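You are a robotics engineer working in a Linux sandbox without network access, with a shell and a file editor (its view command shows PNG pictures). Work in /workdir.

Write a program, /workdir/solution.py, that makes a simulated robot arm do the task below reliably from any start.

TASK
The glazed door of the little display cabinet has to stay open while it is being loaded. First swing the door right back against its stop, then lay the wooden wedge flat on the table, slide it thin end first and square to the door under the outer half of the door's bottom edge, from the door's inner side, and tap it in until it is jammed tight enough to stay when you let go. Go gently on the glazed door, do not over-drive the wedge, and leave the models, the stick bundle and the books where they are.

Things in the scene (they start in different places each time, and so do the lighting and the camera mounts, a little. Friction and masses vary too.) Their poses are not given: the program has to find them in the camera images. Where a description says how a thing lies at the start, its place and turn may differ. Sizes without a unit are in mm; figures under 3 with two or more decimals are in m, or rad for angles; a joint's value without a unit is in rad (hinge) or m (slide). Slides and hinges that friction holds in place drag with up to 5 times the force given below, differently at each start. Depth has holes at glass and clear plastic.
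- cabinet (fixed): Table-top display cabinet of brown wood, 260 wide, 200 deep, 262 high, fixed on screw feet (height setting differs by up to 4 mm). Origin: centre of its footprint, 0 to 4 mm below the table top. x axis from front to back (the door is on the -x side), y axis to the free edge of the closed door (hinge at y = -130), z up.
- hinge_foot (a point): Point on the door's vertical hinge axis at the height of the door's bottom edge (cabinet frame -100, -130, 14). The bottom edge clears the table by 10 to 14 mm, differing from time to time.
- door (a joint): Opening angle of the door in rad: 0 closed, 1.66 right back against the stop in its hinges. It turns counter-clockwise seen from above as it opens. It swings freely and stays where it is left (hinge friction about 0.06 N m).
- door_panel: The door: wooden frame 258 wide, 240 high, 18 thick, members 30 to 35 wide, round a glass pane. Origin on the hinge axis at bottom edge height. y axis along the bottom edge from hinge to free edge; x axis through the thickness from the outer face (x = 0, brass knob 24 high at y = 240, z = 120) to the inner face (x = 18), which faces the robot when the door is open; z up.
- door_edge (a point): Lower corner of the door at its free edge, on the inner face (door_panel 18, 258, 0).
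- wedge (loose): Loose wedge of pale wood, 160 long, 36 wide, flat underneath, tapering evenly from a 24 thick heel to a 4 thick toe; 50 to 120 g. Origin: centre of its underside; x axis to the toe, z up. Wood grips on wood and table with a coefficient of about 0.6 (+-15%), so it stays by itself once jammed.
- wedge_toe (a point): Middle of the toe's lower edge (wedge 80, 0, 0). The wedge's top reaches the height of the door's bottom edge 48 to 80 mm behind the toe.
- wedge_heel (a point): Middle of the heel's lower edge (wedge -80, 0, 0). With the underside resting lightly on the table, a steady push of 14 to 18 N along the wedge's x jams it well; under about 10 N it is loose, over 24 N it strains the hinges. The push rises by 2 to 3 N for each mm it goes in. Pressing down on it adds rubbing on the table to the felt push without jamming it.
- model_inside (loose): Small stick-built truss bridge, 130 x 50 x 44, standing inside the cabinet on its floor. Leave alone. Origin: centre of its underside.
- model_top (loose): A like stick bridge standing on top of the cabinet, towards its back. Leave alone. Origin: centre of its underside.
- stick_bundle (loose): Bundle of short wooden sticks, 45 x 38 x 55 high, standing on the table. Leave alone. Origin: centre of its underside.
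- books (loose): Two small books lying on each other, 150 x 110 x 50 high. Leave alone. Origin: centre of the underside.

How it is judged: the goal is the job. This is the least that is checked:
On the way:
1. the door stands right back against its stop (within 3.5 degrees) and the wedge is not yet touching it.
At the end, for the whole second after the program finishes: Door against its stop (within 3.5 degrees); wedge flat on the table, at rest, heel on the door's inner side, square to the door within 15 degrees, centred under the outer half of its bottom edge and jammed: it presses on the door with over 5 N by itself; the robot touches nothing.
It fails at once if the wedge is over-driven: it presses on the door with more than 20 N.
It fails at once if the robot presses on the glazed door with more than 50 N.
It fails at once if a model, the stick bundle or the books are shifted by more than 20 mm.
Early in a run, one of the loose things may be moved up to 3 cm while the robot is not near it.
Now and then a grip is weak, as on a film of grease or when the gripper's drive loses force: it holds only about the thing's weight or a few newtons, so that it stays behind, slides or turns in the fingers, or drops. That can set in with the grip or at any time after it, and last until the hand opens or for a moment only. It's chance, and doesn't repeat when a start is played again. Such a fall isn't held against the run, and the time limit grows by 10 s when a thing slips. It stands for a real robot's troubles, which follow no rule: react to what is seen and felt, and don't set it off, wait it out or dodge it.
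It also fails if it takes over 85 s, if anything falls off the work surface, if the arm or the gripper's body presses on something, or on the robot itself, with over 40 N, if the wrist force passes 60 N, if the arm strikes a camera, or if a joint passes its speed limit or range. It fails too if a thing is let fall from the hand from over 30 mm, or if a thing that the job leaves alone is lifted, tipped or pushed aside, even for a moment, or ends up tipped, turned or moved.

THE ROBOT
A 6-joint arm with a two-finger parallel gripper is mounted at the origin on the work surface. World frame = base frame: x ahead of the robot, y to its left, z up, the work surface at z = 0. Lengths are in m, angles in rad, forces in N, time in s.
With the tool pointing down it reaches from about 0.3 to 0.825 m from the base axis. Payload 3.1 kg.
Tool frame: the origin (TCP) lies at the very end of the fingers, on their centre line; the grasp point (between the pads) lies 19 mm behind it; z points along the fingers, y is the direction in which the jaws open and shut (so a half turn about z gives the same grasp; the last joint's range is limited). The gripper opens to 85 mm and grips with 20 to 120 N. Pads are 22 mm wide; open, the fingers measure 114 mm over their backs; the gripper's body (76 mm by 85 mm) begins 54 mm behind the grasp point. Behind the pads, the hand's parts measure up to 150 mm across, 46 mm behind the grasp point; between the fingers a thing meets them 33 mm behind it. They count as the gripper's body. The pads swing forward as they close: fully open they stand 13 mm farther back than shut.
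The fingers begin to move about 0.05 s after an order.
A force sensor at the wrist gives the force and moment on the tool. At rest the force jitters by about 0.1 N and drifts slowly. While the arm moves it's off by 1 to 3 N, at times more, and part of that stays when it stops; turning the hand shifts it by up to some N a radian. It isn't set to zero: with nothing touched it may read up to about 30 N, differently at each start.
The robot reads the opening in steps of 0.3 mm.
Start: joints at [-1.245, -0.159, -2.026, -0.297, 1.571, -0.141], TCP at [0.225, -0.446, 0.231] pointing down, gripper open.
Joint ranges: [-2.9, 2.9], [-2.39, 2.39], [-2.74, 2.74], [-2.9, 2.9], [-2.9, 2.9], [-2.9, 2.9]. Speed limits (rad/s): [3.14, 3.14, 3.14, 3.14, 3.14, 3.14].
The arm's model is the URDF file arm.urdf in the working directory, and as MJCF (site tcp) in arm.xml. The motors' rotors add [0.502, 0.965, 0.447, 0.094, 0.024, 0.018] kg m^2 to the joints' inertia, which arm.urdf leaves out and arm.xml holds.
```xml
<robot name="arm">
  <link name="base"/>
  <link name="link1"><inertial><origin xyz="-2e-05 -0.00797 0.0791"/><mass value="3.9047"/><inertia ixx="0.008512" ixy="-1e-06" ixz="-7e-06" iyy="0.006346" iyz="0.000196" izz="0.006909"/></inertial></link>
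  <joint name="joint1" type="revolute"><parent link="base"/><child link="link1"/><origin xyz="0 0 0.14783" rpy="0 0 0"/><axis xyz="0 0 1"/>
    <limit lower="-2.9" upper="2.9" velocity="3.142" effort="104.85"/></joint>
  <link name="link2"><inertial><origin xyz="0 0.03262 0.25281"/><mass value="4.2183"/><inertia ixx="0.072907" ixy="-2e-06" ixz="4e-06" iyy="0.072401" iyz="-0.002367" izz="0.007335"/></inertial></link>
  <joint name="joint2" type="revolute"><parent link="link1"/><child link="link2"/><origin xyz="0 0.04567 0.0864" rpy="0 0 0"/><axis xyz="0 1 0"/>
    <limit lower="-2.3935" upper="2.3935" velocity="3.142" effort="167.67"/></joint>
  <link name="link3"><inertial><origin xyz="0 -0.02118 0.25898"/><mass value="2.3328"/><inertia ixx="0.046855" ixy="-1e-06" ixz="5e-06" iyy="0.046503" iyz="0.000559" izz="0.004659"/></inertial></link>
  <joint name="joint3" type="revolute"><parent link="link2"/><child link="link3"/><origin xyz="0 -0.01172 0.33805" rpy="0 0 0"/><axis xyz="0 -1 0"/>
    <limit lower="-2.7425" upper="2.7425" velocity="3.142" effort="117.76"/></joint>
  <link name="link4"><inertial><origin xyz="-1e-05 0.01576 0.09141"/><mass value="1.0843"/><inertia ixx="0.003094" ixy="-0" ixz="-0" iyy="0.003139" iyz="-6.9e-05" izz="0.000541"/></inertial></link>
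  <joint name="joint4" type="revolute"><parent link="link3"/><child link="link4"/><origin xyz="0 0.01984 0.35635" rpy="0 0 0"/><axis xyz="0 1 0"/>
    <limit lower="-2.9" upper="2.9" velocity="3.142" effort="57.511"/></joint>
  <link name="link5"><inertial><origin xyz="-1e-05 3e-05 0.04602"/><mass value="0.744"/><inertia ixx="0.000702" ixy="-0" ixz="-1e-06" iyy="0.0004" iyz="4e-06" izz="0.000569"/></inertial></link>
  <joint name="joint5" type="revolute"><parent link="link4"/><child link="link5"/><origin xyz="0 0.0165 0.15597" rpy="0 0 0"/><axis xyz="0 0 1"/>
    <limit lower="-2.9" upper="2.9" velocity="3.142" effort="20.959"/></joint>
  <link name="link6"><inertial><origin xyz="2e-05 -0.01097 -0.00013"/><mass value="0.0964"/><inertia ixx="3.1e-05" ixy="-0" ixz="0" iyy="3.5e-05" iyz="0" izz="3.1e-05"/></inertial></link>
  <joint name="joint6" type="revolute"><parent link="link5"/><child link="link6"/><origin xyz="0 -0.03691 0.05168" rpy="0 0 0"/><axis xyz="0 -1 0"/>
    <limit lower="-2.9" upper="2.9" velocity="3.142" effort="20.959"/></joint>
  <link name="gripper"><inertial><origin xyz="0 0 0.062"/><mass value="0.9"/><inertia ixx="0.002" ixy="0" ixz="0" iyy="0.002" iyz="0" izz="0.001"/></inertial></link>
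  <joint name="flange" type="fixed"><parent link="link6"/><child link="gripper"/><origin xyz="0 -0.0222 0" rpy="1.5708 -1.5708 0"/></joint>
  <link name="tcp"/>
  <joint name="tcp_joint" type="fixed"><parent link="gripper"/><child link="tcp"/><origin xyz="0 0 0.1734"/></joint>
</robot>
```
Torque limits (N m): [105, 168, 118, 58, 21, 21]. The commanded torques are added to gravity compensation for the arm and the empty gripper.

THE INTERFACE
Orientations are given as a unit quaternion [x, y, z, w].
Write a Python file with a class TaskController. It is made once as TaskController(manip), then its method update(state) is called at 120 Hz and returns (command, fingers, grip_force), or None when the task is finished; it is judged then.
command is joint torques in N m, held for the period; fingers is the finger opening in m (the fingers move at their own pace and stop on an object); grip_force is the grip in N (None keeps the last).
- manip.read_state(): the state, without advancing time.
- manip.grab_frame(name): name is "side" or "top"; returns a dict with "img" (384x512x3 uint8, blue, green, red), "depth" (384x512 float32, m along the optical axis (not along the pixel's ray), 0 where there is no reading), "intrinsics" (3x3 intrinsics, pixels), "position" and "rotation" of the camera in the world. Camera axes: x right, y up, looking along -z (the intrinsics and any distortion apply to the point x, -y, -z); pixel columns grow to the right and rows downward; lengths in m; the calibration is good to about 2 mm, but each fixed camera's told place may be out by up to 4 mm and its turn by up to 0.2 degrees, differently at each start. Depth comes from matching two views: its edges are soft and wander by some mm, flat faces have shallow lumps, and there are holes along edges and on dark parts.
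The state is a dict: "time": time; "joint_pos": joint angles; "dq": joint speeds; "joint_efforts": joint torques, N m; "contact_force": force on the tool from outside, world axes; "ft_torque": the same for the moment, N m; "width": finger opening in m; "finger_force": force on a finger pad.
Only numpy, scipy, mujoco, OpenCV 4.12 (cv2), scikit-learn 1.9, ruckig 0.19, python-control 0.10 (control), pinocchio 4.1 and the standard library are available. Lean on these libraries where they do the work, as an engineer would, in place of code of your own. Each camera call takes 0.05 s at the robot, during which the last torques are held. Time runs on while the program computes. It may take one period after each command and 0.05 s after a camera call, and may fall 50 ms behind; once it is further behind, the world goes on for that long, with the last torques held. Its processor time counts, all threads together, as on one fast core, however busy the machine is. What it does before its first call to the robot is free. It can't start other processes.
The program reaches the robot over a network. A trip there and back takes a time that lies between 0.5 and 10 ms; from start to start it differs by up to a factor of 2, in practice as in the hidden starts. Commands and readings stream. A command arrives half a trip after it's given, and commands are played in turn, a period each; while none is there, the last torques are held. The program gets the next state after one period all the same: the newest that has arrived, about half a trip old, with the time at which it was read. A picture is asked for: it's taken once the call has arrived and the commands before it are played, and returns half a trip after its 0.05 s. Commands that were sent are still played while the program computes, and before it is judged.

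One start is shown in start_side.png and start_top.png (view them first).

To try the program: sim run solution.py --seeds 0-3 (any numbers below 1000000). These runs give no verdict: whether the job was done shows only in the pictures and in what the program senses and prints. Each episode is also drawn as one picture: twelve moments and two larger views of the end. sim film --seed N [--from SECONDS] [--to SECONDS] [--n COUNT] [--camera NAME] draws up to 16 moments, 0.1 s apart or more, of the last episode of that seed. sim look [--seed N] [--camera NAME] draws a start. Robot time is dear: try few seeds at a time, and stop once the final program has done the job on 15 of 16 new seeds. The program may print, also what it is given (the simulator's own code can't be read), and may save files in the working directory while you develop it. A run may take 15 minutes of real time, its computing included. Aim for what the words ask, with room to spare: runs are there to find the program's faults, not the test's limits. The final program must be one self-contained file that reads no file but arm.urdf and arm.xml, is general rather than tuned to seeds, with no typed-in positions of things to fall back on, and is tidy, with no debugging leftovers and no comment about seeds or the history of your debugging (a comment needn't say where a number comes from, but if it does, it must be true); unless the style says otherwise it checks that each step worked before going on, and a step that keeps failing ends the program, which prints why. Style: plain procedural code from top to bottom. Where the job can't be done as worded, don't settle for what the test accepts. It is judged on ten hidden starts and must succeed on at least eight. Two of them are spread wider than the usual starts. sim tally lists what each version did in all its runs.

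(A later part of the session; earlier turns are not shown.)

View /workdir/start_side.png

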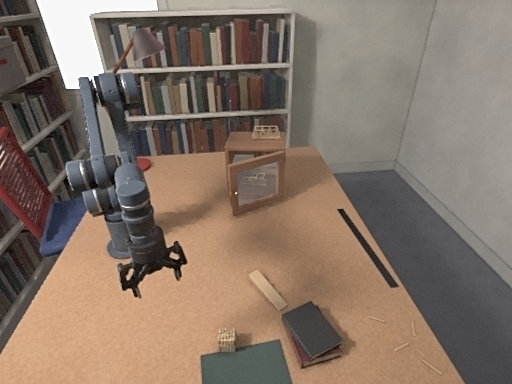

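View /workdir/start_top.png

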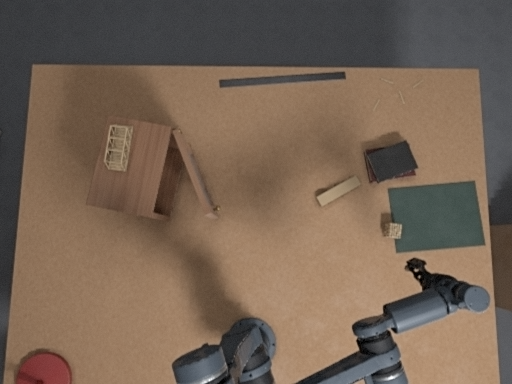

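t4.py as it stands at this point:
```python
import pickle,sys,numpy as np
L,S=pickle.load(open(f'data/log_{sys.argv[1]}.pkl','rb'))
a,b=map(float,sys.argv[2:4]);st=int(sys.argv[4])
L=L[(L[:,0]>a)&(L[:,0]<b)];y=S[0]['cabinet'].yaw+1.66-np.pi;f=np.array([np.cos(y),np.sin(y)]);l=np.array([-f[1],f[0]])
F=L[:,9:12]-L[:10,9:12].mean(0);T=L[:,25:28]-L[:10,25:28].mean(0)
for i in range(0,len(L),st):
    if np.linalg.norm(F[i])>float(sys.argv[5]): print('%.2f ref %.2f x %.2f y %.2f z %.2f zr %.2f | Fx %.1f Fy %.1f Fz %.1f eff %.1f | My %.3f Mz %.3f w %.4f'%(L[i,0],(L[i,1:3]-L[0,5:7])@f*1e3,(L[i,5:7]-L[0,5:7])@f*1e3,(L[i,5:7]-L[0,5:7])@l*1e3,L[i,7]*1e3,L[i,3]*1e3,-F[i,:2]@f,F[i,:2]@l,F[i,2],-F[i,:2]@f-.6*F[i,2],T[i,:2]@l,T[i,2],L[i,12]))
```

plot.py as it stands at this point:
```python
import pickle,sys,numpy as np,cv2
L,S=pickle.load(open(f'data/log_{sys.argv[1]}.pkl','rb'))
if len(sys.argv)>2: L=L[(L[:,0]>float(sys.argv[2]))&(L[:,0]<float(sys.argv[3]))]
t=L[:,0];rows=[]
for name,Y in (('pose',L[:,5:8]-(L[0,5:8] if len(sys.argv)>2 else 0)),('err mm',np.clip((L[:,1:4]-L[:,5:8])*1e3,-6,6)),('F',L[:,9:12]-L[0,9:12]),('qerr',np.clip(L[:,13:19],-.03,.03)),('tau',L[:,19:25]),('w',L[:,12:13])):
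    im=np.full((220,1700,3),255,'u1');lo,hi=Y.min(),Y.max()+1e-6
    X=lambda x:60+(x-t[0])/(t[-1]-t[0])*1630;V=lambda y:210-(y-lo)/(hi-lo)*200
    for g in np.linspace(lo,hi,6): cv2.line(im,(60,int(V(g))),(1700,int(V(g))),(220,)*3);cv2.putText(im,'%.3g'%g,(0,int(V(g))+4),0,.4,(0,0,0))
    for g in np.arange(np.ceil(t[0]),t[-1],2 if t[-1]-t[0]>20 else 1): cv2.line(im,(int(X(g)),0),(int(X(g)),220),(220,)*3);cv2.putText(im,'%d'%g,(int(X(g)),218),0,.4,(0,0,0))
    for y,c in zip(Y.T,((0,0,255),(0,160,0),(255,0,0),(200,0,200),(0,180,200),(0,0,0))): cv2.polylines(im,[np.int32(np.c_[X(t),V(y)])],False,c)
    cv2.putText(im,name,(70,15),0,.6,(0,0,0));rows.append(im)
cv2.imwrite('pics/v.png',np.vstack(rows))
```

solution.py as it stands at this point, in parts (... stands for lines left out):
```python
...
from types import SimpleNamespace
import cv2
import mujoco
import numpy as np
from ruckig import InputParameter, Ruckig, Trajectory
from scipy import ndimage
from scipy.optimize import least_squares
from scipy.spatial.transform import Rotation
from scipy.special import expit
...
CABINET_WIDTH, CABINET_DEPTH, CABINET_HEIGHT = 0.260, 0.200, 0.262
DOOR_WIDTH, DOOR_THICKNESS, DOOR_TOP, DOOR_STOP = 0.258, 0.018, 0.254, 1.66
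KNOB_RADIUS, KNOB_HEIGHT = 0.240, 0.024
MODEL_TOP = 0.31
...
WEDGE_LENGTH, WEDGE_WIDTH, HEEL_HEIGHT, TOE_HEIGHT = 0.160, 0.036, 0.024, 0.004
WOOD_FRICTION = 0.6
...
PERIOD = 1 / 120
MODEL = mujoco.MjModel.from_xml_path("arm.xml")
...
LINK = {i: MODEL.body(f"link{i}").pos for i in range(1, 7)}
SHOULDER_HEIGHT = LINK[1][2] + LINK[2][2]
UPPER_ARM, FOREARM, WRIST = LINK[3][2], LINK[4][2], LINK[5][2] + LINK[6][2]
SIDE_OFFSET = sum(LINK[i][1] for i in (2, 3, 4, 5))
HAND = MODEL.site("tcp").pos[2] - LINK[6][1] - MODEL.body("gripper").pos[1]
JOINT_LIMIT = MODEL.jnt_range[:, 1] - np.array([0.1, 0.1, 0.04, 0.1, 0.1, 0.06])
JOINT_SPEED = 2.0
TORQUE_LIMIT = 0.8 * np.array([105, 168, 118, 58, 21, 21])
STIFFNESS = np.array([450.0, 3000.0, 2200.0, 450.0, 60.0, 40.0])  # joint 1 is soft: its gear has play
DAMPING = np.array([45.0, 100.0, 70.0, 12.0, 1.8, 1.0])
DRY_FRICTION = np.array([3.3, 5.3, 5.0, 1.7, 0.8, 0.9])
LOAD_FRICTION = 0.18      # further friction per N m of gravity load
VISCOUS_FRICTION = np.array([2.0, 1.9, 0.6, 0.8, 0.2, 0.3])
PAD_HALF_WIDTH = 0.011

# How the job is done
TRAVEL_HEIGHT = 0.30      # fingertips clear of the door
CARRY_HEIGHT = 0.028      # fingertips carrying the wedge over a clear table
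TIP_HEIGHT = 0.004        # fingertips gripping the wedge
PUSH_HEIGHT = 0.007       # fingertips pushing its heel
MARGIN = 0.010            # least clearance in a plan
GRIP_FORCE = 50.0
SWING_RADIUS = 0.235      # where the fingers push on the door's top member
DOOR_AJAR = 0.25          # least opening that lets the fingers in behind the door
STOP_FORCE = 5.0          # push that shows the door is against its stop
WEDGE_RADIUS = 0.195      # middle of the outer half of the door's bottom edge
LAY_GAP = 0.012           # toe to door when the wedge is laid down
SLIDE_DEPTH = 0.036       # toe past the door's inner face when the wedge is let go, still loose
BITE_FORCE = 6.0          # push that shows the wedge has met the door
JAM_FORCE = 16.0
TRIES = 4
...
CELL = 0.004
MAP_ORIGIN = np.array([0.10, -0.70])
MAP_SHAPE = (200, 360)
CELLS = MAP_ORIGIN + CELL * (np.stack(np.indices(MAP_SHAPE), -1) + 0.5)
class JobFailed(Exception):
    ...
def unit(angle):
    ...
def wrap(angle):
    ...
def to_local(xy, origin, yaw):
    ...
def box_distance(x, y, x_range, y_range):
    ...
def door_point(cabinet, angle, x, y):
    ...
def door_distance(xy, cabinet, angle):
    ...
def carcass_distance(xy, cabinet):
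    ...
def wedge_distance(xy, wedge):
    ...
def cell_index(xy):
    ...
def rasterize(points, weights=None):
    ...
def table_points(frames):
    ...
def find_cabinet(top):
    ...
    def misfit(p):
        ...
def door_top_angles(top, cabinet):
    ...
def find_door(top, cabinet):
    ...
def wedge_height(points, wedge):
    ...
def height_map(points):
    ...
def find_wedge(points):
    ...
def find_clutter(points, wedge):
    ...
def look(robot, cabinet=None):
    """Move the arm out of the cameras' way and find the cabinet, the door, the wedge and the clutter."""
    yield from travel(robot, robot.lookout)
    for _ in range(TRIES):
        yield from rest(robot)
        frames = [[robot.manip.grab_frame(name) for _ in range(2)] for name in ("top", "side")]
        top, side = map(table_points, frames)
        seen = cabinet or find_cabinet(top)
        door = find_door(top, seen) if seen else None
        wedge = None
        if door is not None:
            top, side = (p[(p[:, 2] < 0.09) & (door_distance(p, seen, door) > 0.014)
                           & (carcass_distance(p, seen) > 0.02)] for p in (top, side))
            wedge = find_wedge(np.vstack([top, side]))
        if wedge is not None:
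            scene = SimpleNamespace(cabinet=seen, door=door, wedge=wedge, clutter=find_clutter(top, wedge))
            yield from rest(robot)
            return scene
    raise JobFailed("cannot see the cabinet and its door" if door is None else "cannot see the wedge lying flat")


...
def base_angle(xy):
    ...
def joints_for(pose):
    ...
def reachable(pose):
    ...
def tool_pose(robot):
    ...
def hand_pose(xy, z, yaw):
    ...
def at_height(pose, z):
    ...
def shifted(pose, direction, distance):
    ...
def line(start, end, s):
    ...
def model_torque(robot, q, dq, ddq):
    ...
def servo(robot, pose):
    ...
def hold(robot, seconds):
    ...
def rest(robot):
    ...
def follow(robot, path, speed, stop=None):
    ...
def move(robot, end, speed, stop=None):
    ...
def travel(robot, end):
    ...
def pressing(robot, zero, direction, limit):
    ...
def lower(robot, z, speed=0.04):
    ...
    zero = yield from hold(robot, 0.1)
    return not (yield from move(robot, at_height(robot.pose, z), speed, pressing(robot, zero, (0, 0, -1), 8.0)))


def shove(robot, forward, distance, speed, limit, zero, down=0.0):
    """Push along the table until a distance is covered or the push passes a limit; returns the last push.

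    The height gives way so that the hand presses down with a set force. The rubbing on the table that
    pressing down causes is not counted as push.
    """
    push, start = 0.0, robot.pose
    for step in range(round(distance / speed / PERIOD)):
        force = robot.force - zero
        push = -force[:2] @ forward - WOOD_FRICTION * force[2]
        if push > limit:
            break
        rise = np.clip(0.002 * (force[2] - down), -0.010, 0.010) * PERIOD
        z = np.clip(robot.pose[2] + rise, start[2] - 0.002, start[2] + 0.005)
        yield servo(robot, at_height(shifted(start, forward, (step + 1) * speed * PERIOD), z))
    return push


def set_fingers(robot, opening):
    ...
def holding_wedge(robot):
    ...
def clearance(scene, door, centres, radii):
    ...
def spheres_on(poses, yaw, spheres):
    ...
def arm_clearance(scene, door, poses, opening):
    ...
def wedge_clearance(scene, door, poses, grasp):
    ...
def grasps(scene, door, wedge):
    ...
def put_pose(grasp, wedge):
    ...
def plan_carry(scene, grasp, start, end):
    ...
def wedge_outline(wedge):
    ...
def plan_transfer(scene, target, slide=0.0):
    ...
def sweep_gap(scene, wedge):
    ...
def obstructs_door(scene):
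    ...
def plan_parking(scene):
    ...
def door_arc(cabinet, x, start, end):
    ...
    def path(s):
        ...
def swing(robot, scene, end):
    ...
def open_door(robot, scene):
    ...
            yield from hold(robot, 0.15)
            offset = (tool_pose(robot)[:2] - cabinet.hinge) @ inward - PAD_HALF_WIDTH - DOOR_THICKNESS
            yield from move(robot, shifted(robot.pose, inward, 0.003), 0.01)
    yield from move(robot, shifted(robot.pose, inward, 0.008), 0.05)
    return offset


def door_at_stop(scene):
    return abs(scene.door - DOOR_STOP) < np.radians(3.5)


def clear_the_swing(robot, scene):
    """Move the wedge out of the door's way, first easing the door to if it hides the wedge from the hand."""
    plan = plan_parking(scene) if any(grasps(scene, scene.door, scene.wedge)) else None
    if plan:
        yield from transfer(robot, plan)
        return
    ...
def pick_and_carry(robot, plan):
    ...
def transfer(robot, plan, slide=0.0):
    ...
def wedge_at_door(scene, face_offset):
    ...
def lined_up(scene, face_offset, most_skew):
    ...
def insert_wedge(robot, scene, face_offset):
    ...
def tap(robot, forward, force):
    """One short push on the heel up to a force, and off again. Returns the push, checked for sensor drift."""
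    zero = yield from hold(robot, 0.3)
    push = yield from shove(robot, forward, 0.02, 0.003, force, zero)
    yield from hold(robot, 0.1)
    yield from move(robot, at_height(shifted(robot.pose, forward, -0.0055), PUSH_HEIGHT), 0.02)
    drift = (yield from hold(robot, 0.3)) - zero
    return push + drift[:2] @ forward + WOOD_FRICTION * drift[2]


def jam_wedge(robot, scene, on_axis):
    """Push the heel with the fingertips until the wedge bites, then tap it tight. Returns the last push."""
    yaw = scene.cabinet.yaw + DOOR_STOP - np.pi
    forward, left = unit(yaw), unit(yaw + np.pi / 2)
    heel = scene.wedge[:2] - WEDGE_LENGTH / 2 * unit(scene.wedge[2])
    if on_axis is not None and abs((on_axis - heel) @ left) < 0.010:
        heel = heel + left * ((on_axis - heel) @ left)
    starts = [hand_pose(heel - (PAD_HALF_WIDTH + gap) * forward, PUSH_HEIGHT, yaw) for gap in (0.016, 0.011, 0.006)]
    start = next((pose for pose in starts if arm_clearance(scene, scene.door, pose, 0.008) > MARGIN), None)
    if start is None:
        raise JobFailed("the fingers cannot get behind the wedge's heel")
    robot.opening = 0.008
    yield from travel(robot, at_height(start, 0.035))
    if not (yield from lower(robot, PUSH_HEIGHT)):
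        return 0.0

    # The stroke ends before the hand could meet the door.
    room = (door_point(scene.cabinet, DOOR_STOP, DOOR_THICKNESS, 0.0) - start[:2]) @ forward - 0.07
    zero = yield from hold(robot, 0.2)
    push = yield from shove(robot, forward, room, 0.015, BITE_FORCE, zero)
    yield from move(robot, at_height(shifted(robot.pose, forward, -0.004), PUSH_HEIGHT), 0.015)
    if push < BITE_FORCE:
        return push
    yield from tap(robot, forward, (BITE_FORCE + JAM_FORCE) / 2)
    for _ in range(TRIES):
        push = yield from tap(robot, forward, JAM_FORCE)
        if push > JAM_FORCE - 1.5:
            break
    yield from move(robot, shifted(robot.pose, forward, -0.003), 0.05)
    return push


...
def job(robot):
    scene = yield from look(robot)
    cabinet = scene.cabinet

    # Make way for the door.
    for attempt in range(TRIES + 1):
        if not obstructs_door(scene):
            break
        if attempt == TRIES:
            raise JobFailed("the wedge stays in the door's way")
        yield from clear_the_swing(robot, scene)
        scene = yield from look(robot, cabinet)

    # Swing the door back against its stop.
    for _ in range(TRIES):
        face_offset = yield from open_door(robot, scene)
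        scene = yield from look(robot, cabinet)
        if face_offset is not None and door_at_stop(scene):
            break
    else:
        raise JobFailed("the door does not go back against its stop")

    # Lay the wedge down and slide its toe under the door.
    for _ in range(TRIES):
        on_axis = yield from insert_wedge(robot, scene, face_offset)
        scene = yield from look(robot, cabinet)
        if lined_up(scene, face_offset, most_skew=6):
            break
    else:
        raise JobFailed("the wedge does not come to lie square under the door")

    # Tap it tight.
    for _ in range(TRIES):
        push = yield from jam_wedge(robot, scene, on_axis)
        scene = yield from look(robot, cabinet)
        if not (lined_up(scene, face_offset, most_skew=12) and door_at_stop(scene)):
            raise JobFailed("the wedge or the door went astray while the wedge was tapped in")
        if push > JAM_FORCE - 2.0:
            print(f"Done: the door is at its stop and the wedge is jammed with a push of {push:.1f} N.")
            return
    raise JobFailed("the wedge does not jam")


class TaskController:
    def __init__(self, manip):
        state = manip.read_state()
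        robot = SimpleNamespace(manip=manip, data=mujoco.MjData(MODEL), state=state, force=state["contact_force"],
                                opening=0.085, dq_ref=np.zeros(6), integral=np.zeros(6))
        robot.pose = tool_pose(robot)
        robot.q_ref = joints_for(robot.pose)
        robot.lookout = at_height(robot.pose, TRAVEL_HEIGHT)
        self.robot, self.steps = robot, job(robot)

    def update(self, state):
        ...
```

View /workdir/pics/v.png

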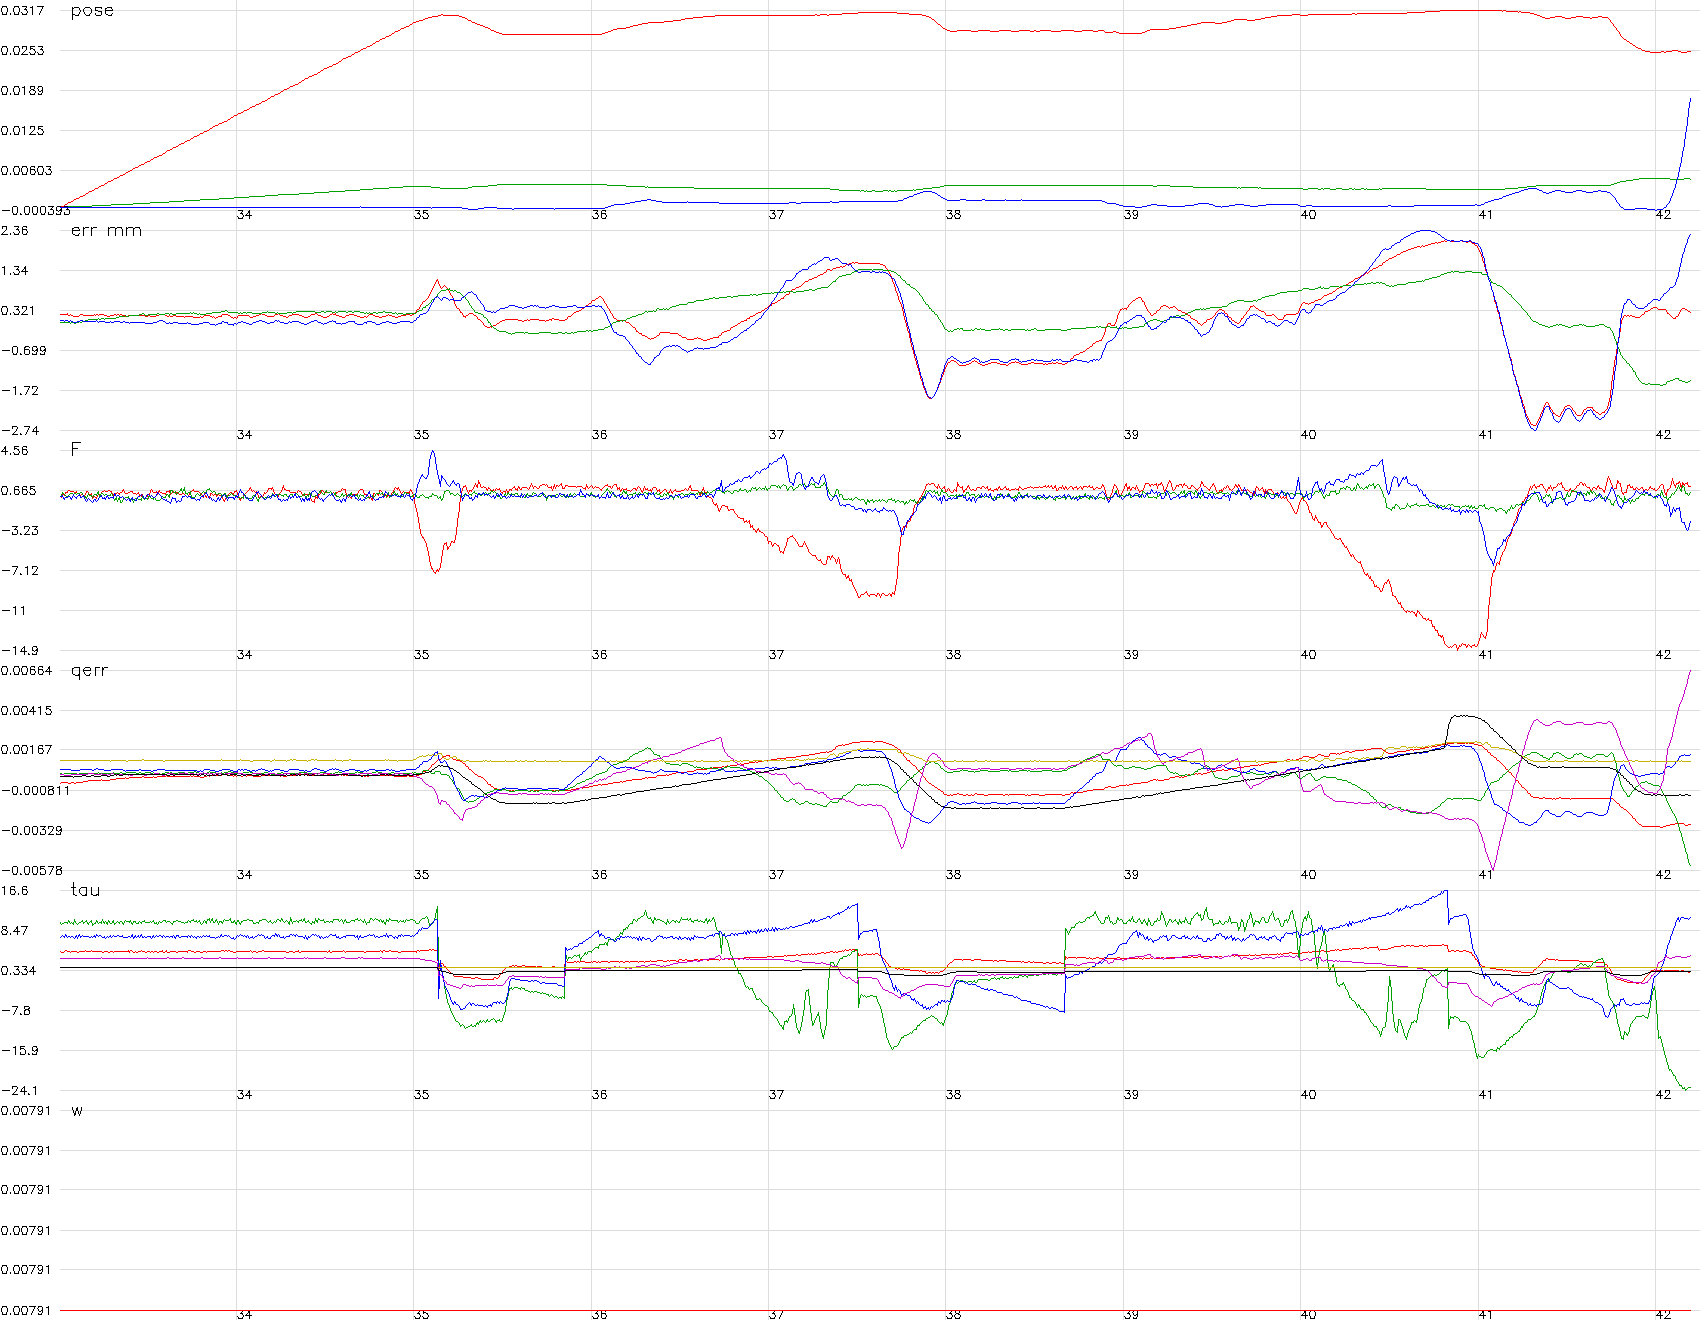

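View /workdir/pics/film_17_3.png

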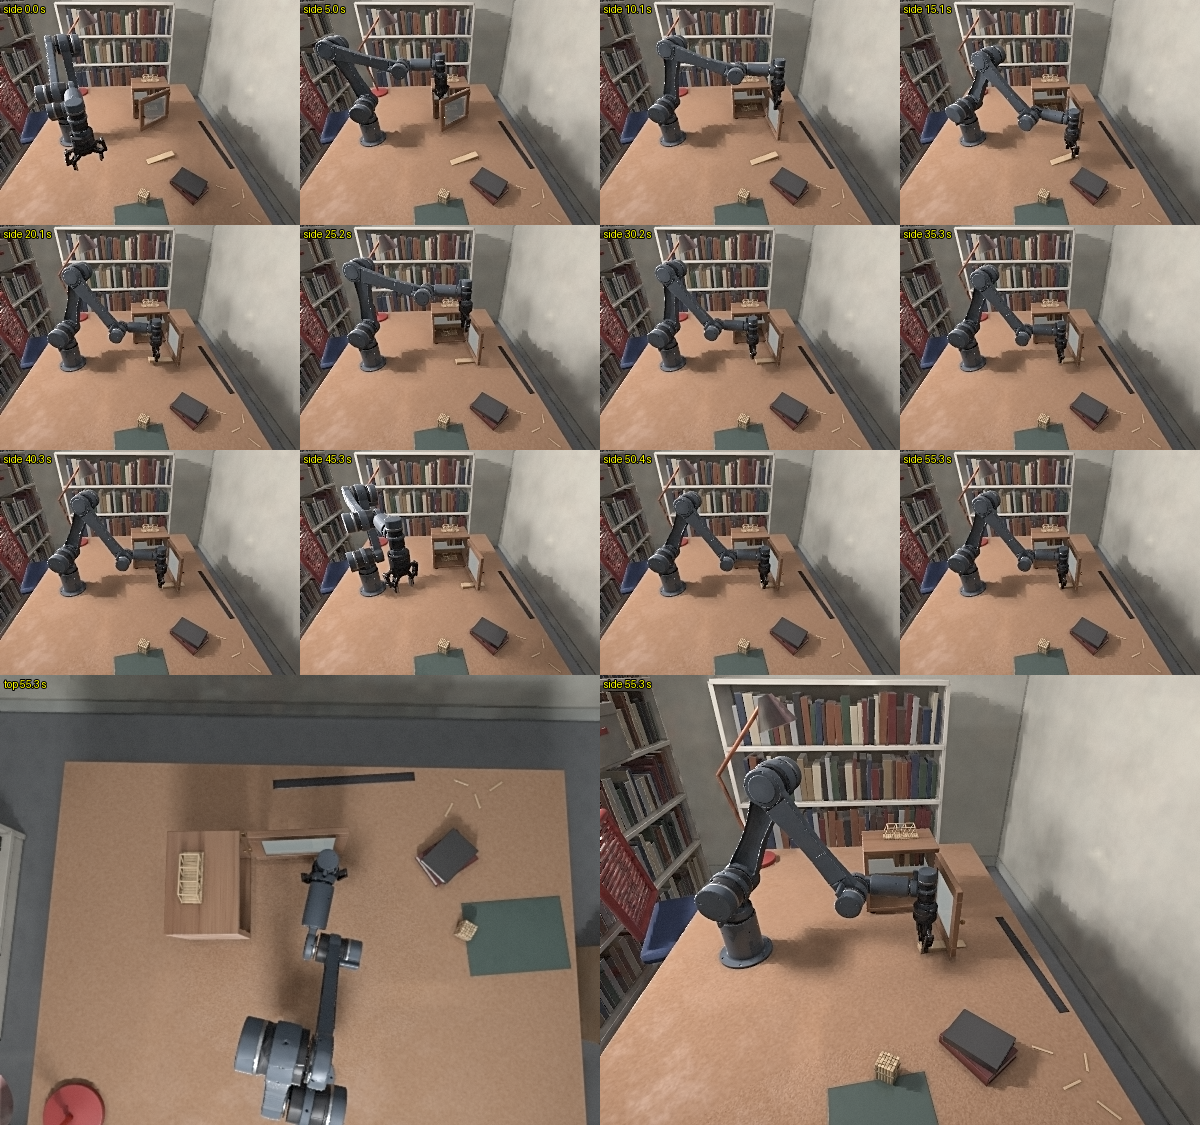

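```bash
cd /workdir; python3 - <<'E'
s=open('solution.py').read()
def rep(a,b,n=1):
    global s
    assert s.count(a)==n,a
    s=s.replace(a,b)
def between(a,b,new):
    global s
    i=s.index(a);j=s.index(b,i);s=s[:i]+new+s[j:]
rep("(force[2] - down)","(force[2] - down - 0.1 * push)")
rep("so that the hand presses down with a set force.","so that the hand presses down only lightly.")
rep("def hold(",'''def let_up(robot):
    """Take the measured pose as the target, dropping whatever effort the servo has built up."""
    robot.pose = tool_pose(robot)
    robot.q_ref, robot.dq_ref, robot.integral = joints_for(robot.pose), np.zeros(6), np.zeros(6)


def hold(''')
rep('''def tap(''','''def leave_heel(robot, forward):
    """Back off the heel without dragging it upwards, which would lever the door."""
    let_up(robot)
    yield from move(robot, at_height(shifted(robot.pose, forward, -0.003), PUSH_HEIGHT - 0.001), 0.02)


def tap(''')
rep("    yield from move(robot, at_height(shifted(robot.pose, forward, -0.0055), PUSH_HEIGHT), 0.02)\n","    yield from leave_heel(robot, forward)\n")
rep("    yield from move(robot, at_height(shifted(robot.pose, forward, -0.004), PUSH_HEIGHT), 0.015)\n","    yield from leave_heel(robot, forward)\n")
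rep("push = yield from shove(robot, forward, 0.02, 0.003, force, zero)\n    yield from hold(robot, 0.1)","push = yield from shove(robot, forward, 0.02, 0.003, force, zero)\n    yield from hold(robot, 0.2)")
rep("PUSH_HEIGHT = 0.007 ","PUSH_HEIGHT = 0.008 ")
rep("forward, -0.003), 0.05)\n    return push","forward, -0.005), 0.05)\n    return push")
rep("opening=0.085, dq_ref=np.zeros(6), integral=np.zeros(6))\n        robot.pose = tool_pose(robot)\n        robot.q_ref = joints_for(robot.pose)\n","opening=0.085)\n        let_up(robot)\n")
rep('''def door_at_stop(scene):
    return abs(scene.door - DOOR_STOP) < np.radians(3.5)


''','')
rep("        if face_offset is not None and door_at_stop(scene):\n            break\n    else:\n        raise JobFailed(\"the door does not go back against its stop\")\n","        if face_offset is not None and abs(scene.door - DOOR_STOP) < 0.08:\n            break\n    else:\n        raise JobFailed(\"the door does not go back against its stop\")\n    door_at_stop = scene.door\n")
rep("and door_at_stop(scene)):","and scene.door > door_at_stop - 0.035):")
rep('for _ in range(2)] for name in ("top", "side")]','for _ in range(count)] for name, count in (("top", 3), ("side", 2))]')
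open('solution.py','w').write(s)
E
cat > retail.py <<'E'

_job=job
def job(robot):
    yield from _job(robot)
    sc=_S[-1];yaw=sc.cabinet.yaw+DOOR_STOP-np.pi;f=unit(yaw)
    p=at_height(shifted(_P[0],f,-.004),PUSH_HEIGHT)
    yield from travel(robot,at_height(p,.035));yield from lower(robot,PUSH_HEIGHT)
    zero=yield from hold(robot,.4)
    yield from shove(robot,f,.02,.003,16.,zero)
    yield from hold(robot,2.)
    yield from leave_heel(robot,f)
    yield from hold(robot,.4)
_P=[None];_tap=tap
def tap(robot,*a):
    r=yield from _tap(robot,*a);_P[0]=robot.pose;return r
E
cat solution.py devtail.py retail.py > dev.py; sim run dev.py --seeds 11-11
```

```text
seed 11: ran (56.3 s)
  peaks (forces smoothed over 0.04 s; joint_speed as a share of its limit): {'wrist_N': 23.79, 'joint_speed': 0.64}
  printed:
      0.0-  1.2 look hinge [0.5874 0.2552] yaw 1.382 door 0.632 wedge [ 0.5502 -0.3343 -2.713 ] rel [-0.0293  0.6454 -2.6133] 
      1.2-  7.5 swing True 
      1.2- 10.3 open_door -0.002266240155557677 
     10.3- 12.9 look hinge [0.5874 0.2552] yaw 1.382 door 1.637 wedge [ 0.5403 -0.3087 -2.7049] rel [-0.0415  0.6279 -2.6052] 
     12.9- 25.4 transfer True off -0.035 open 0.068 n 3 z 0.028 
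     25.4- 28.5 look hinge [0.5874 0.2552] yaw 1.382 door 1.641 wedge [ 0.5043  0.0645 -0.1606] rel [ 0.0341  0.2008 -0.0608] 
     36.1- 39.0 tap 11.506999570581872 [ 0.448   0.0753  0.0064 -0.0928]
     39.0- 41.7 tap 15.847985384761301 [ 0.4488  0.0755  0.0066 -0.0928]
     28.5- 42.1 jam_wedge 15.847985384761301 
     42.1- 45.3 look hinge [0.5874 0.2552] yaw 1.382 door 1.639 wedge [ 0.5398  0.062  -0.156 ] rel [ 0.0698  0.1976 -0.0562] 
    Done: the door is at its stop and the wedge is jammed with a push of 15.8 N.
    log 587_255
seed 11 drawn, picture: /workdir/pics/film_18_11.png
1 run
```

```bash
cd /workdir; python3 t4.py 587_255 35 56 10 1.2 | cut -c1-85;python3 plot.py 587_255 12 26
```

View /workdir/pics/v.png

```text
35.67 ref 10.17 x 9.90 y 0.03 z 6.82 zr 6.89 | Fx 2.5 Fy -0.0 Fz 1.5 eff 1.6 | My 0.3
35.76 ref 11.42 x 10.54 y 0.30 z 6.79 zr 7.27 | Fx 6.5 Fy -1.2 Fz 3.9 eff 4.1 | My 1.
35.84 ref 10.77 x 10.64 y 0.60 z 6.79 zr 6.83 | Fx 1.3 Fy -1.4 Fz 0.3 eff 1.2 | My 0.
36.92 ref 9.30 x 9.55 y 0.49 z 7.49 zr 7.01 | Fx -0.7 Fy -0.6 Fz -0.9 eff -0.1 | My -
37.51 ref 11.05 x 10.72 y 0.62 z 7.04 zr 7.12 | Fx 1.8 Fy -0.4 Fz 0.2 eff 1.6 | My 0.
37.59 ref 11.30 x 10.78 y 0.64 z 7.01 zr 7.33 | Fx 3.3 Fy -1.0 Fz 1.5 eff 2.4 | My 0.
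37.67 ref 11.55 x 10.81 y 0.63 z 6.96 zr 7.78 | Fx 4.6 Fy -0.9 Fz 3.2 eff 2.7 | My 0.
37.76 ref 11.80 x 10.79 y 0.63 z 7.04 zr 8.11 | Fx 4.2 Fy -0.9 Fz 1.5 eff 3.3 | My 0.
37.84 ref 12.05 x 10.81 y 0.64 z 7.05 zr 8.32 | Fx 5.9 Fy -1.3 Fz 1.6 eff 4.9 | My 1.
37.92 ref 12.30 x 10.90 y 0.79 z 7.14 zr 8.40 | Fx 6.4 Fy -1.0 Fz -0.2 eff 6.5 | My 1
38.01 ref 12.55 x 11.03 y 1.29 z 7.25 zr 8.24 | Fx 6.9 Fy -1.1 Fz -1.5 eff 7.7 | My 1
38.09 ref 12.80 x 11.15 y 2.03 z 7.24 zr 7.92 | Fx 7.4 Fy -1.1 Fz -1.6 eff 8.3 | My 1
38.17 ref 13.05 x 11.31 y 2.27 z 7.10 zr 7.89 | Fx 12.2 Fy -1.4 Fz 3.1 eff 10.4 | My 
38.26 ref 13.08 x 11.35 y 2.29 z 7.12 zr 7.92 | Fx 13.3 Fy -1.3 Fz 3.2 eff 11.3 | My 
38.34 ref 13.08 x 11.36 y 2.31 z 7.11 zr 7.92 | Fx 13.5 Fy -1.2 Fz 3.3 eff 11.5 | My 
38.42 ref 11.29 x 11.14 y 2.27 z 7.08 zr 7.09 | Fx 3.5 Fy -0.7 Fz 1.0 eff 2.9 | My 0.
40.17 ref 10.92 x 11.06 y 2.26 z 7.18 zr 6.86 | Fx 2.0 Fy -0.8 Fz 0.9 eff 1.5 | My 0.
40.26 ref 11.17 x 11.09 y 2.24 z 7.13 zr 6.96 | Fx 2.3 Fy -0.5 Fz 0.6 eff 1.9 | My 0.
40.34 ref 11.42 x 11.27 y 2.25 z 7.12 zr 7.05 | Fx 7.2 Fy -1.2 Fz 2.4 eff 5.7 | My 1.
40.42 ref 11.67 x 11.35 y 2.26 z 7.18 zr 7.27 | Fx 10.2 Fy -1.5 Fz 1.9 eff 9.0 | My 1
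40.51 ref 11.92 x 11.36 y 2.26 z 7.09 zr 7.69 | Fx 12.9 Fy -1.3 Fz 5.9 eff 9.4 | My 2
40.59 ref 12.17 x 11.30 y 2.25 z 7.17 zr 8.22 | Fx 11.1 Fy -1.0 Fz 2.3 eff 9.7 | My 1
40.67 ref 12.42 x 11.32 y 2.26 z 7.23 zr 8.42 | Fx 11.4 Fy -1.3 Fz 0.7 eff 11.0 | My 
40.76 ref 12.67 x 11.46 y 2.32 z 7.23 zr 8.43 | Fx 13.1 Fy -1.5 Fz 0.3 eff 12.9 | My 
40.84 ref 12.92 x 11.63 y 2.47 z 7.30 zr 8.16 | Fx 14.1 Fy -1.8 Fz -1.2 eff 14.8 | My
40.92 ref 13.05 x 11.78 y 2.58 z 7.25 zr 8.01 | Fx 16.3 Fy -2.1 Fz 0.5 eff 15.9 | My 
41.01 ref 13.05 x 11.78 y 2.58 z 7.23 zr 8.01 | Fx 15.8 Fy -1.8 Fz 0.7 eff 15.4 | My 
41.09 ref 11.80 x 11.80 y 2.58 z 7.25 zr 7.25 | Fx 16.3 Fy -2.1 Fz 0.7 eff 15.9 | My 
41.76 ref 8.72 x 8.82 y 2.22 z 6.60 zr 7.00 | Fx -1.2 Fy -0.3 Fz -0.9 eff -0.7 | My -
42.17 ref 3.80 x 4.19 y 3.69 z 9.47 zr 9.37 | Fx -0.9 Fy 0.7 Fz -1.3 eff -0.2 | My -0
42.26 ref 3.80 x 3.76 y 2.83 z 18.31 zr 19.55 | Fx -0.4 Fy 0.3 Fz -3.0 eff 1.5 | My -
42.34 ref 3.80 x 4.49 y 1.14 z 37.39 zr 39.41 | Fx 0.2 Fy -0.6 Fz -1.5 eff 1.1 | My -
42.42 ref 3.80 x 4.78 y -1.12 z 65.71 zr 68.93 | Fx -2.1 Fy -0.3 Fz -1.9 eff -1.0 | M
42.51 ref 3.80 x 4.47 y 0.86 z 102.24 zr 105.83 | Fx -1.8 Fy -0.6 Fz -0.8 eff -1.3 | 
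42.59 ref 3.80 x 3.80 y 2.48 z 140.48 zr 144.57 | Fx -0.2 Fy -1.7 Fz -0.3 eff -0.0 | 
42.67 ref 3.80 x 3.30 y 4.32 z 179.25 zr 183.33 | Fx -0.4 Fy -1.4 Fz -1.3 eff 0.4 | M
42.92 ref 3.80 x 3.11 y 5.43 z 277.32 zr 279.51 | Fx -0.3 Fy -1.0 Fz 1.0 eff -1.0 | M
43.01 ref 3.80 x 3.18 y 5.46 z 293.14 zr 294.14 | Fx 0.3 Fy -0.2 Fz 1.5 eff -0.6 | My
43.17 ref 3.80 x 3.11 y 5.43 z 299.71 zr 300.00 | Fx -0.8 Fy -0.7 Fz -0.7 eff -0.4 | 
43.26 ref 2.97 x 2.95 y 2.94 z 300.65 zr 300.00 | Fx -1.4 Fy 0.4 Fz 0.5 eff -1.7 | My
43.34 ref -1.13 x -0.55 y -11.07 z 300.49 zr 300.00 | Fx -1.0 Fy 1.1 Fz -0.4 eff -0.8
43.42 ref -9.54 x -8.37 y -37.68 z 300.42 zr 300.00 | Fx -0.3 Fy 2.2 Fz -2.0 eff 0.8 
43.51 ref -22.03 x -20.47 y -77.38 z 300.47 zr 300.00 | Fx -2.6 Fy 0.4 Fz -0.5 eff -2
43.59 ref -36.62 x -34.99 y -124.49 z 300.34 zr 300.00 | Fx 0.6 Fy -2.3 Fz -1.0 eff 1
43.67 ref -51.39 x -49.87 y -171.92 z 300.16 zr 300.00 | Fx 1.5 Fy -3.2 Fz -0.4 eff 1
43.76 ref -66.17 x -64.66 y -219.39 z 300.15 zr 300.00 | Fx -0.1 Fy -1.6 Fz 0.2 eff -
43.84 ref -80.94 x -80.12 y -266.51 z 299.42 zr 300.00 | Fx 0.9 Fy -1.1 Fz -0.5 eff 1
43.92 ref -95.71 x -94.79 y -314.08 z 299.24 zr 300.00 | Fx 1.2 Fy -0.9 Fz -0.4 eff 1
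44.01 ref -110.49 x -109.20 y -361.85 z 299.69 zr 300.00 | Fx -0.2 Fy -0.7 Fz -1.7 ef
44.17 ref -139.65 x -138.80 y -456.88 z 299.77 zr 300.00 | Fx -0.4 Fy -0.8 Fz -2.4 ef
44.26 ref -151.42 x -154.59 y -498.34 z 299.84 zr 300.00 | Fx -0.6 Fy -2.0 Fz 0.0 eff
44.34 ref -158.97 x -160.11 y -522.29 z 300.28 zr 300.00 | Fx 0.8 Fy -2.4 Fz 0.6 eff 
44.42 ref -162.27 x -162.90 y -533.52 z 300.05 zr 300.00 | Fx 0.6 Fy -2.0 Fz -0.1 eff
45.42 ref -161.43 x -163.81 y -533.71 z 299.61 zr 300.00 | Fx 0.7 Fy -2.4 Fz -0.5 eff
45.51 ref -156.45 x -160.41 y -520.07 z 300.36 zr 300.00 | Fx -0.7 Fy -2.8 Fz 1.2 eff
45.59 ref -147.14 x -150.44 y -491.01 z 300.20 zr 300.00 | Fx -0.8 Fy -2.5 Fz -0.2 ef
45.67 ref -133.93 x -136.38 y -448.93 z 300.39 zr 300.00 | Fx -2.2 Fy 0.2 Fz 0.2 eff 
45.76 ref -119.15 x -120.91 y -401.16 z 300.38 zr 300.00 | Fx -0.3 Fy -1.9 Fz -0.5 ef
45.84 ref -104.29 x -106.01 y -353.34 z 300.10 zr 300.00 | Fx -1.0 Fy -0.2 Fz -1.7 ef
45.92 ref -89.44 x -91.04 y -305.56 z 300.14 zr 300.00 | Fx -0.7 Fy 1.4 Fz -0.2 eff -
46.01 ref -74.58 x -76.13 y -257.79 z 300.04 zr 300.00 | Fx -2.1 Fy 1.2 Fz -0.5 eff -
46.09 ref -59.73 x -61.56 y -209.91 z 299.80 zr 300.00 | Fx -0.7 Fy 1.0 Fz 0.1 eff -0
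46.17 ref -44.87 x -47.14 y -161.60 z 299.01 zr 300.00 | Fx -3.1 Fy 0.9 Fz 0.2 eff -3
46.26 ref -30.02 x -31.96 y -112.50 z 299.59 zr 300.00 | Fx -0.3 Fy -0.7 Fz 1.5 eff -
46.34 ref -15.84 x -17.53 y -65.88 z 299.54 zr 300.00 | Fx -0.3 Fy 1.9 Fz 1.1 eff -1.
46.42 ref -4.78 x -5.98 y -30.75 z 299.80 zr 300.00 | Fx 0.7 Fy 1.5 Fz -0.9 eff 1.2 |
46.51 ref 1.97 x 1.45 y -8.42 z 300.00 zr 300.00 | Fx -0.8 Fy 2.0 Fz -0.9 eff -0.3 | 
46.76 ref 4.80 x 5.27 y 2.27 z 299.83 zr 298.56 | Fx -0.5 Fy -0.7 Fz 0.9 eff -1.0 | M
47.01 ref 4.80 x 5.30 y 2.35 z 247.71 zr 244.53 | Fx -0.0 Fy -1.9 Fz 0.8 eff -0.5 | M
47.09 ref 4.80 x 5.26 y 2.34 z 212.26 zr 208.53 | Fx -0.2 Fy -0.8 Fz -1.9 eff 1.0 | M
47.17 ref 4.80 x 5.48 y 2.37 z 173.91 zr 169.70 | Fx -0.7 Fy 0.5 Fz -1.3 eff 0.1 | My
47.26 ref 4.80 x 5.44 y 2.38 z 134.93 zr 130.83 | Fx -2.6 Fy 0.4 Fz -0.7 eff -2.2 | M
47.34 ref 4.80 x 5.23 y 2.32 z 97.67 zr 94.22 | Fx -1.0 Fy -1.4 Fz -1.5 eff -0.1 | My
47.42 ref 4.80 x 5.45 y 2.30 z 68.40 zr 65.41 | Fx -0.3 Fy 0.6 Fz -1.8 eff 0.7 | My -
47.51 ref 4.80 x 5.24 y 2.00 z 48.10 zr 46.32 | Fx 0.2 Fy 2.2 Fz -1.6 eff 1.2 | My -0
47.59 ref 4.80 x 5.43 y 1.01 z 37.71 zr 36.93 | Fx -0.5 Fy 0.0 Fz -2.1 eff 0.7 | My -
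47.67 ref 4.80 x 5.70 y -0.96 z 35.28 zr 35.01 | Fx -0.1 Fy -3.0 Fz -0.8 eff 0.3 | My
48.17 ref 4.80 x 4.83 y 1.41 z 24.48 zr 24.36 | Fx -0.8 Fy -0.4 Fz -1.4 eff 0.0 | My 
50.09 ref 7.77 x 8.38 y 1.81 z 8.34 zr 7.92 | Fx -1.0 Fy -0.1 Fz 0.7 eff -1.4 | My -0
51.34 ref 11.52 x 11.39 y 2.18 z 7.51 zr 7.58 | Fx 1.5 Fy -0.4 Fz 0.1 eff 1.5 | My 0.
51.42 ref 11.77 x 11.48 y 2.16 z 7.42 zr 7.61 | Fx 3.0 Fy -0.6 Fz 1.9 eff 1.8 | My 0.
51.51 ref 12.02 x 11.49 y 2.14 z 7.36 zr 7.84 | Fx 3.6 Fy -0.9 Fz 2.2 eff 2.3 | My 0.
51.59 ref 12.27 x 11.55 y 2.14 z 7.32 zr 8.23 | Fx 4.8 Fy -0.9 Fz 3.2 eff 2.9 | My 0.
51.67 ref 12.52 x 11.52 y 2.15 z 7.42 zr 8.56 | Fx 4.7 Fy -1.1 Fz 1.4 eff 3.8 | My 0.
51.76 ref 12.77 x 11.55 y 2.16 z 7.45 zr 8.76 | Fx 6.1 Fy -1.2 Fz 1.0 eff 5.5 | My 1.
51.84 ref 13.02 x 11.59 y 2.18 z 7.43 zr 8.94 | Fx 7.6 Fy -2.0 Fz 1.6 eff 6.6 | My 1.
51.92 ref 13.27 x 11.64 y 2.17 z 7.46 zr 9.06 | Fx 10.0 Fy -2.5 Fz 1.3 eff 9.2 | My 1
52.01 ref 13.52 x 11.66 y 2.16 z 7.41 zr 9.19 | Fx 11.8 Fy -2.8 Fz 2.4 eff 10.4 | My 
52.09 ref 13.77 x 11.72 y 2.39 z 7.53 zr 9.07 | Fx 13.0 Fy -2.3 Fz -1.1 eff 13.6 | My
52.17 ref 14.02 x 11.85 y 2.91 z 7.57 zr 8.66 | Fx 12.8 Fy -2.6 Fz -1.7 eff 13.8 | My
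52.26 ref 14.27 x 12.02 y 3.25 z 7.39 zr 8.60 | Fx 17.9 Fy -4.6 Fz 4.6 eff 15.1 | My 
52.34 ref 14.30 x 12.04 y 3.29 z 7.44 zr 8.64 | Fx 17.4 Fy -4.3 Fz 3.1 eff 15.6 | My 
52.42 ref 14.30 x 12.05 y 3.28 z 7.45 zr 8.64 | Fx 17.6 Fy -4.3 Fz 2.8 eff 15.9 | My 
52.51 ref 14.30 x 12.04 y 3.28 z 7.44 zr 8.64 | Fx 17.8 Fy -4.3 Fz 3.0 eff 16.0 | My 
52.59 ref 14.30 x 12.05 y 3.27 z 7.43 zr 8.64 | Fx 17.8 Fy -4.4 Fz 3.0 eff 16.0 | My 
52.67 ref 14.30 x 12.03 y 3.28 z 7.43 zr 8.64 | Fx 17.8 Fy -4.6 Fz 2.8 eff 16.1 | My 
52.76 ref 14.30 x 12.03 y 3.29 z 7.43 zr 8.64 | Fx 17.5 Fy -4.3 Fz 2.8 eff 15.8 | My 
52.84 ref 14.30 x 12.05 y 3.27 z 7.45 zr 8.64 | Fx 17.5 Fy -4.3 Fz 2.8 eff 15.8 | My 
52.92 ref 14.30 x 12.04 y 3.28 z 7.43 zr 8.64 | Fx 17.7 Fy -4.1 Fz 2.9 eff 15.9 | My 
53.01 ref 14.30 x 12.03 y 3.27 z 7.42 zr 8.64 | Fx 17.4 Fy -4.4 Fz 2.9 eff 15.6 | My 
53.09 ref 14.30 x 12.04 y 3.28 z 7.44 zr 8.64 | Fx 17.7 Fy -4.4 Fz 3.0 eff 15.9 | My 
53.17 ref 14.30 x 12.04 y 3.27 z 7.44 zr 8.64 | Fx 17.7 Fy -4.4 Fz 2.9 eff 16.0 | My 
53.26 ref 14.30 x 12.04 y 3.27 z 7.43 zr 8.64 | Fx 17.7 Fy -4.3 Fz 2.9 eff 16.0 | My 
53.34 ref 14.30 x 12.04 y 3.29 z 7.44 zr 8.64 | Fx 17.7 Fy -4.6 Fz 2.9 eff 16.0 | My 
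53.42 ref 14.30 x 12.08 y 3.28 z 7.38 zr 8.64 | Fx 19.5 Fy -4.5 Fz 6.7 eff 15.5 | My 
53.51 ref 14.30 x 12.09 y 3.27 z 7.36 zr 8.64 | Fx 20.0 Fy -4.8 Fz 8.1 eff 15.2 | My 
53.59 ref 14.30 x 12.08 y 3.28 z 7.36 zr 8.64 | Fx 20.1 Fy -4.8 Fz 8.0 eff 15.3 | My 
53.67 ref 14.30 x 12.06 y 3.26 z 7.33 zr 8.64 | Fx 19.8 Fy -4.6 Fz 7.8 eff 15.1 | My 
53.76 ref 14.30 x 12.09 y 3.27 z 7.36 zr 8.64 | Fx 20.0 Fy -5.0 Fz 7.8 eff 15.4 | My 
53.84 ref 14.30 x 12.07 y 3.29 z 7.34 zr 8.64 | Fx 19.9 Fy -4.9 Fz 8.0 eff 15.1 | My 
53.92 ref 14.30 x 12.08 y 3.26 z 7.28 zr 8.64 | Fx 21.2 Fy -5.0 Fz 10.5 eff 14.9 | My
54.01 ref 14.30 x 12.11 y 3.28 z 7.31 zr 8.64 | Fx 21.2 Fy -5.1 Fz 10.8 eff 14.7 | My
54.09 ref 14.30 x 12.08 y 3.27 z 7.27 zr 8.64 | Fx 21.4 Fy -5.0 Fz 10.8 eff 14.9 | My
54.17 ref 14.30 x 12.09 y 3.28 z 7.29 zr 8.64 | Fx 21.3 Fy -5.4 Fz 10.7 eff 14.9 | My
54.26 ref 14.30 x 12.06 y 3.28 z 7.27 zr 8.64 | Fx 21.2 Fy -5.2 Fz 10.8 eff 14.7 | My
54.76 ref 9.07 x 8.92 y 3.00 z 6.65 zr 7.00 | Fx -0.7 Fy -1.0 Fz 0.0 eff -0.7 | My -0
```

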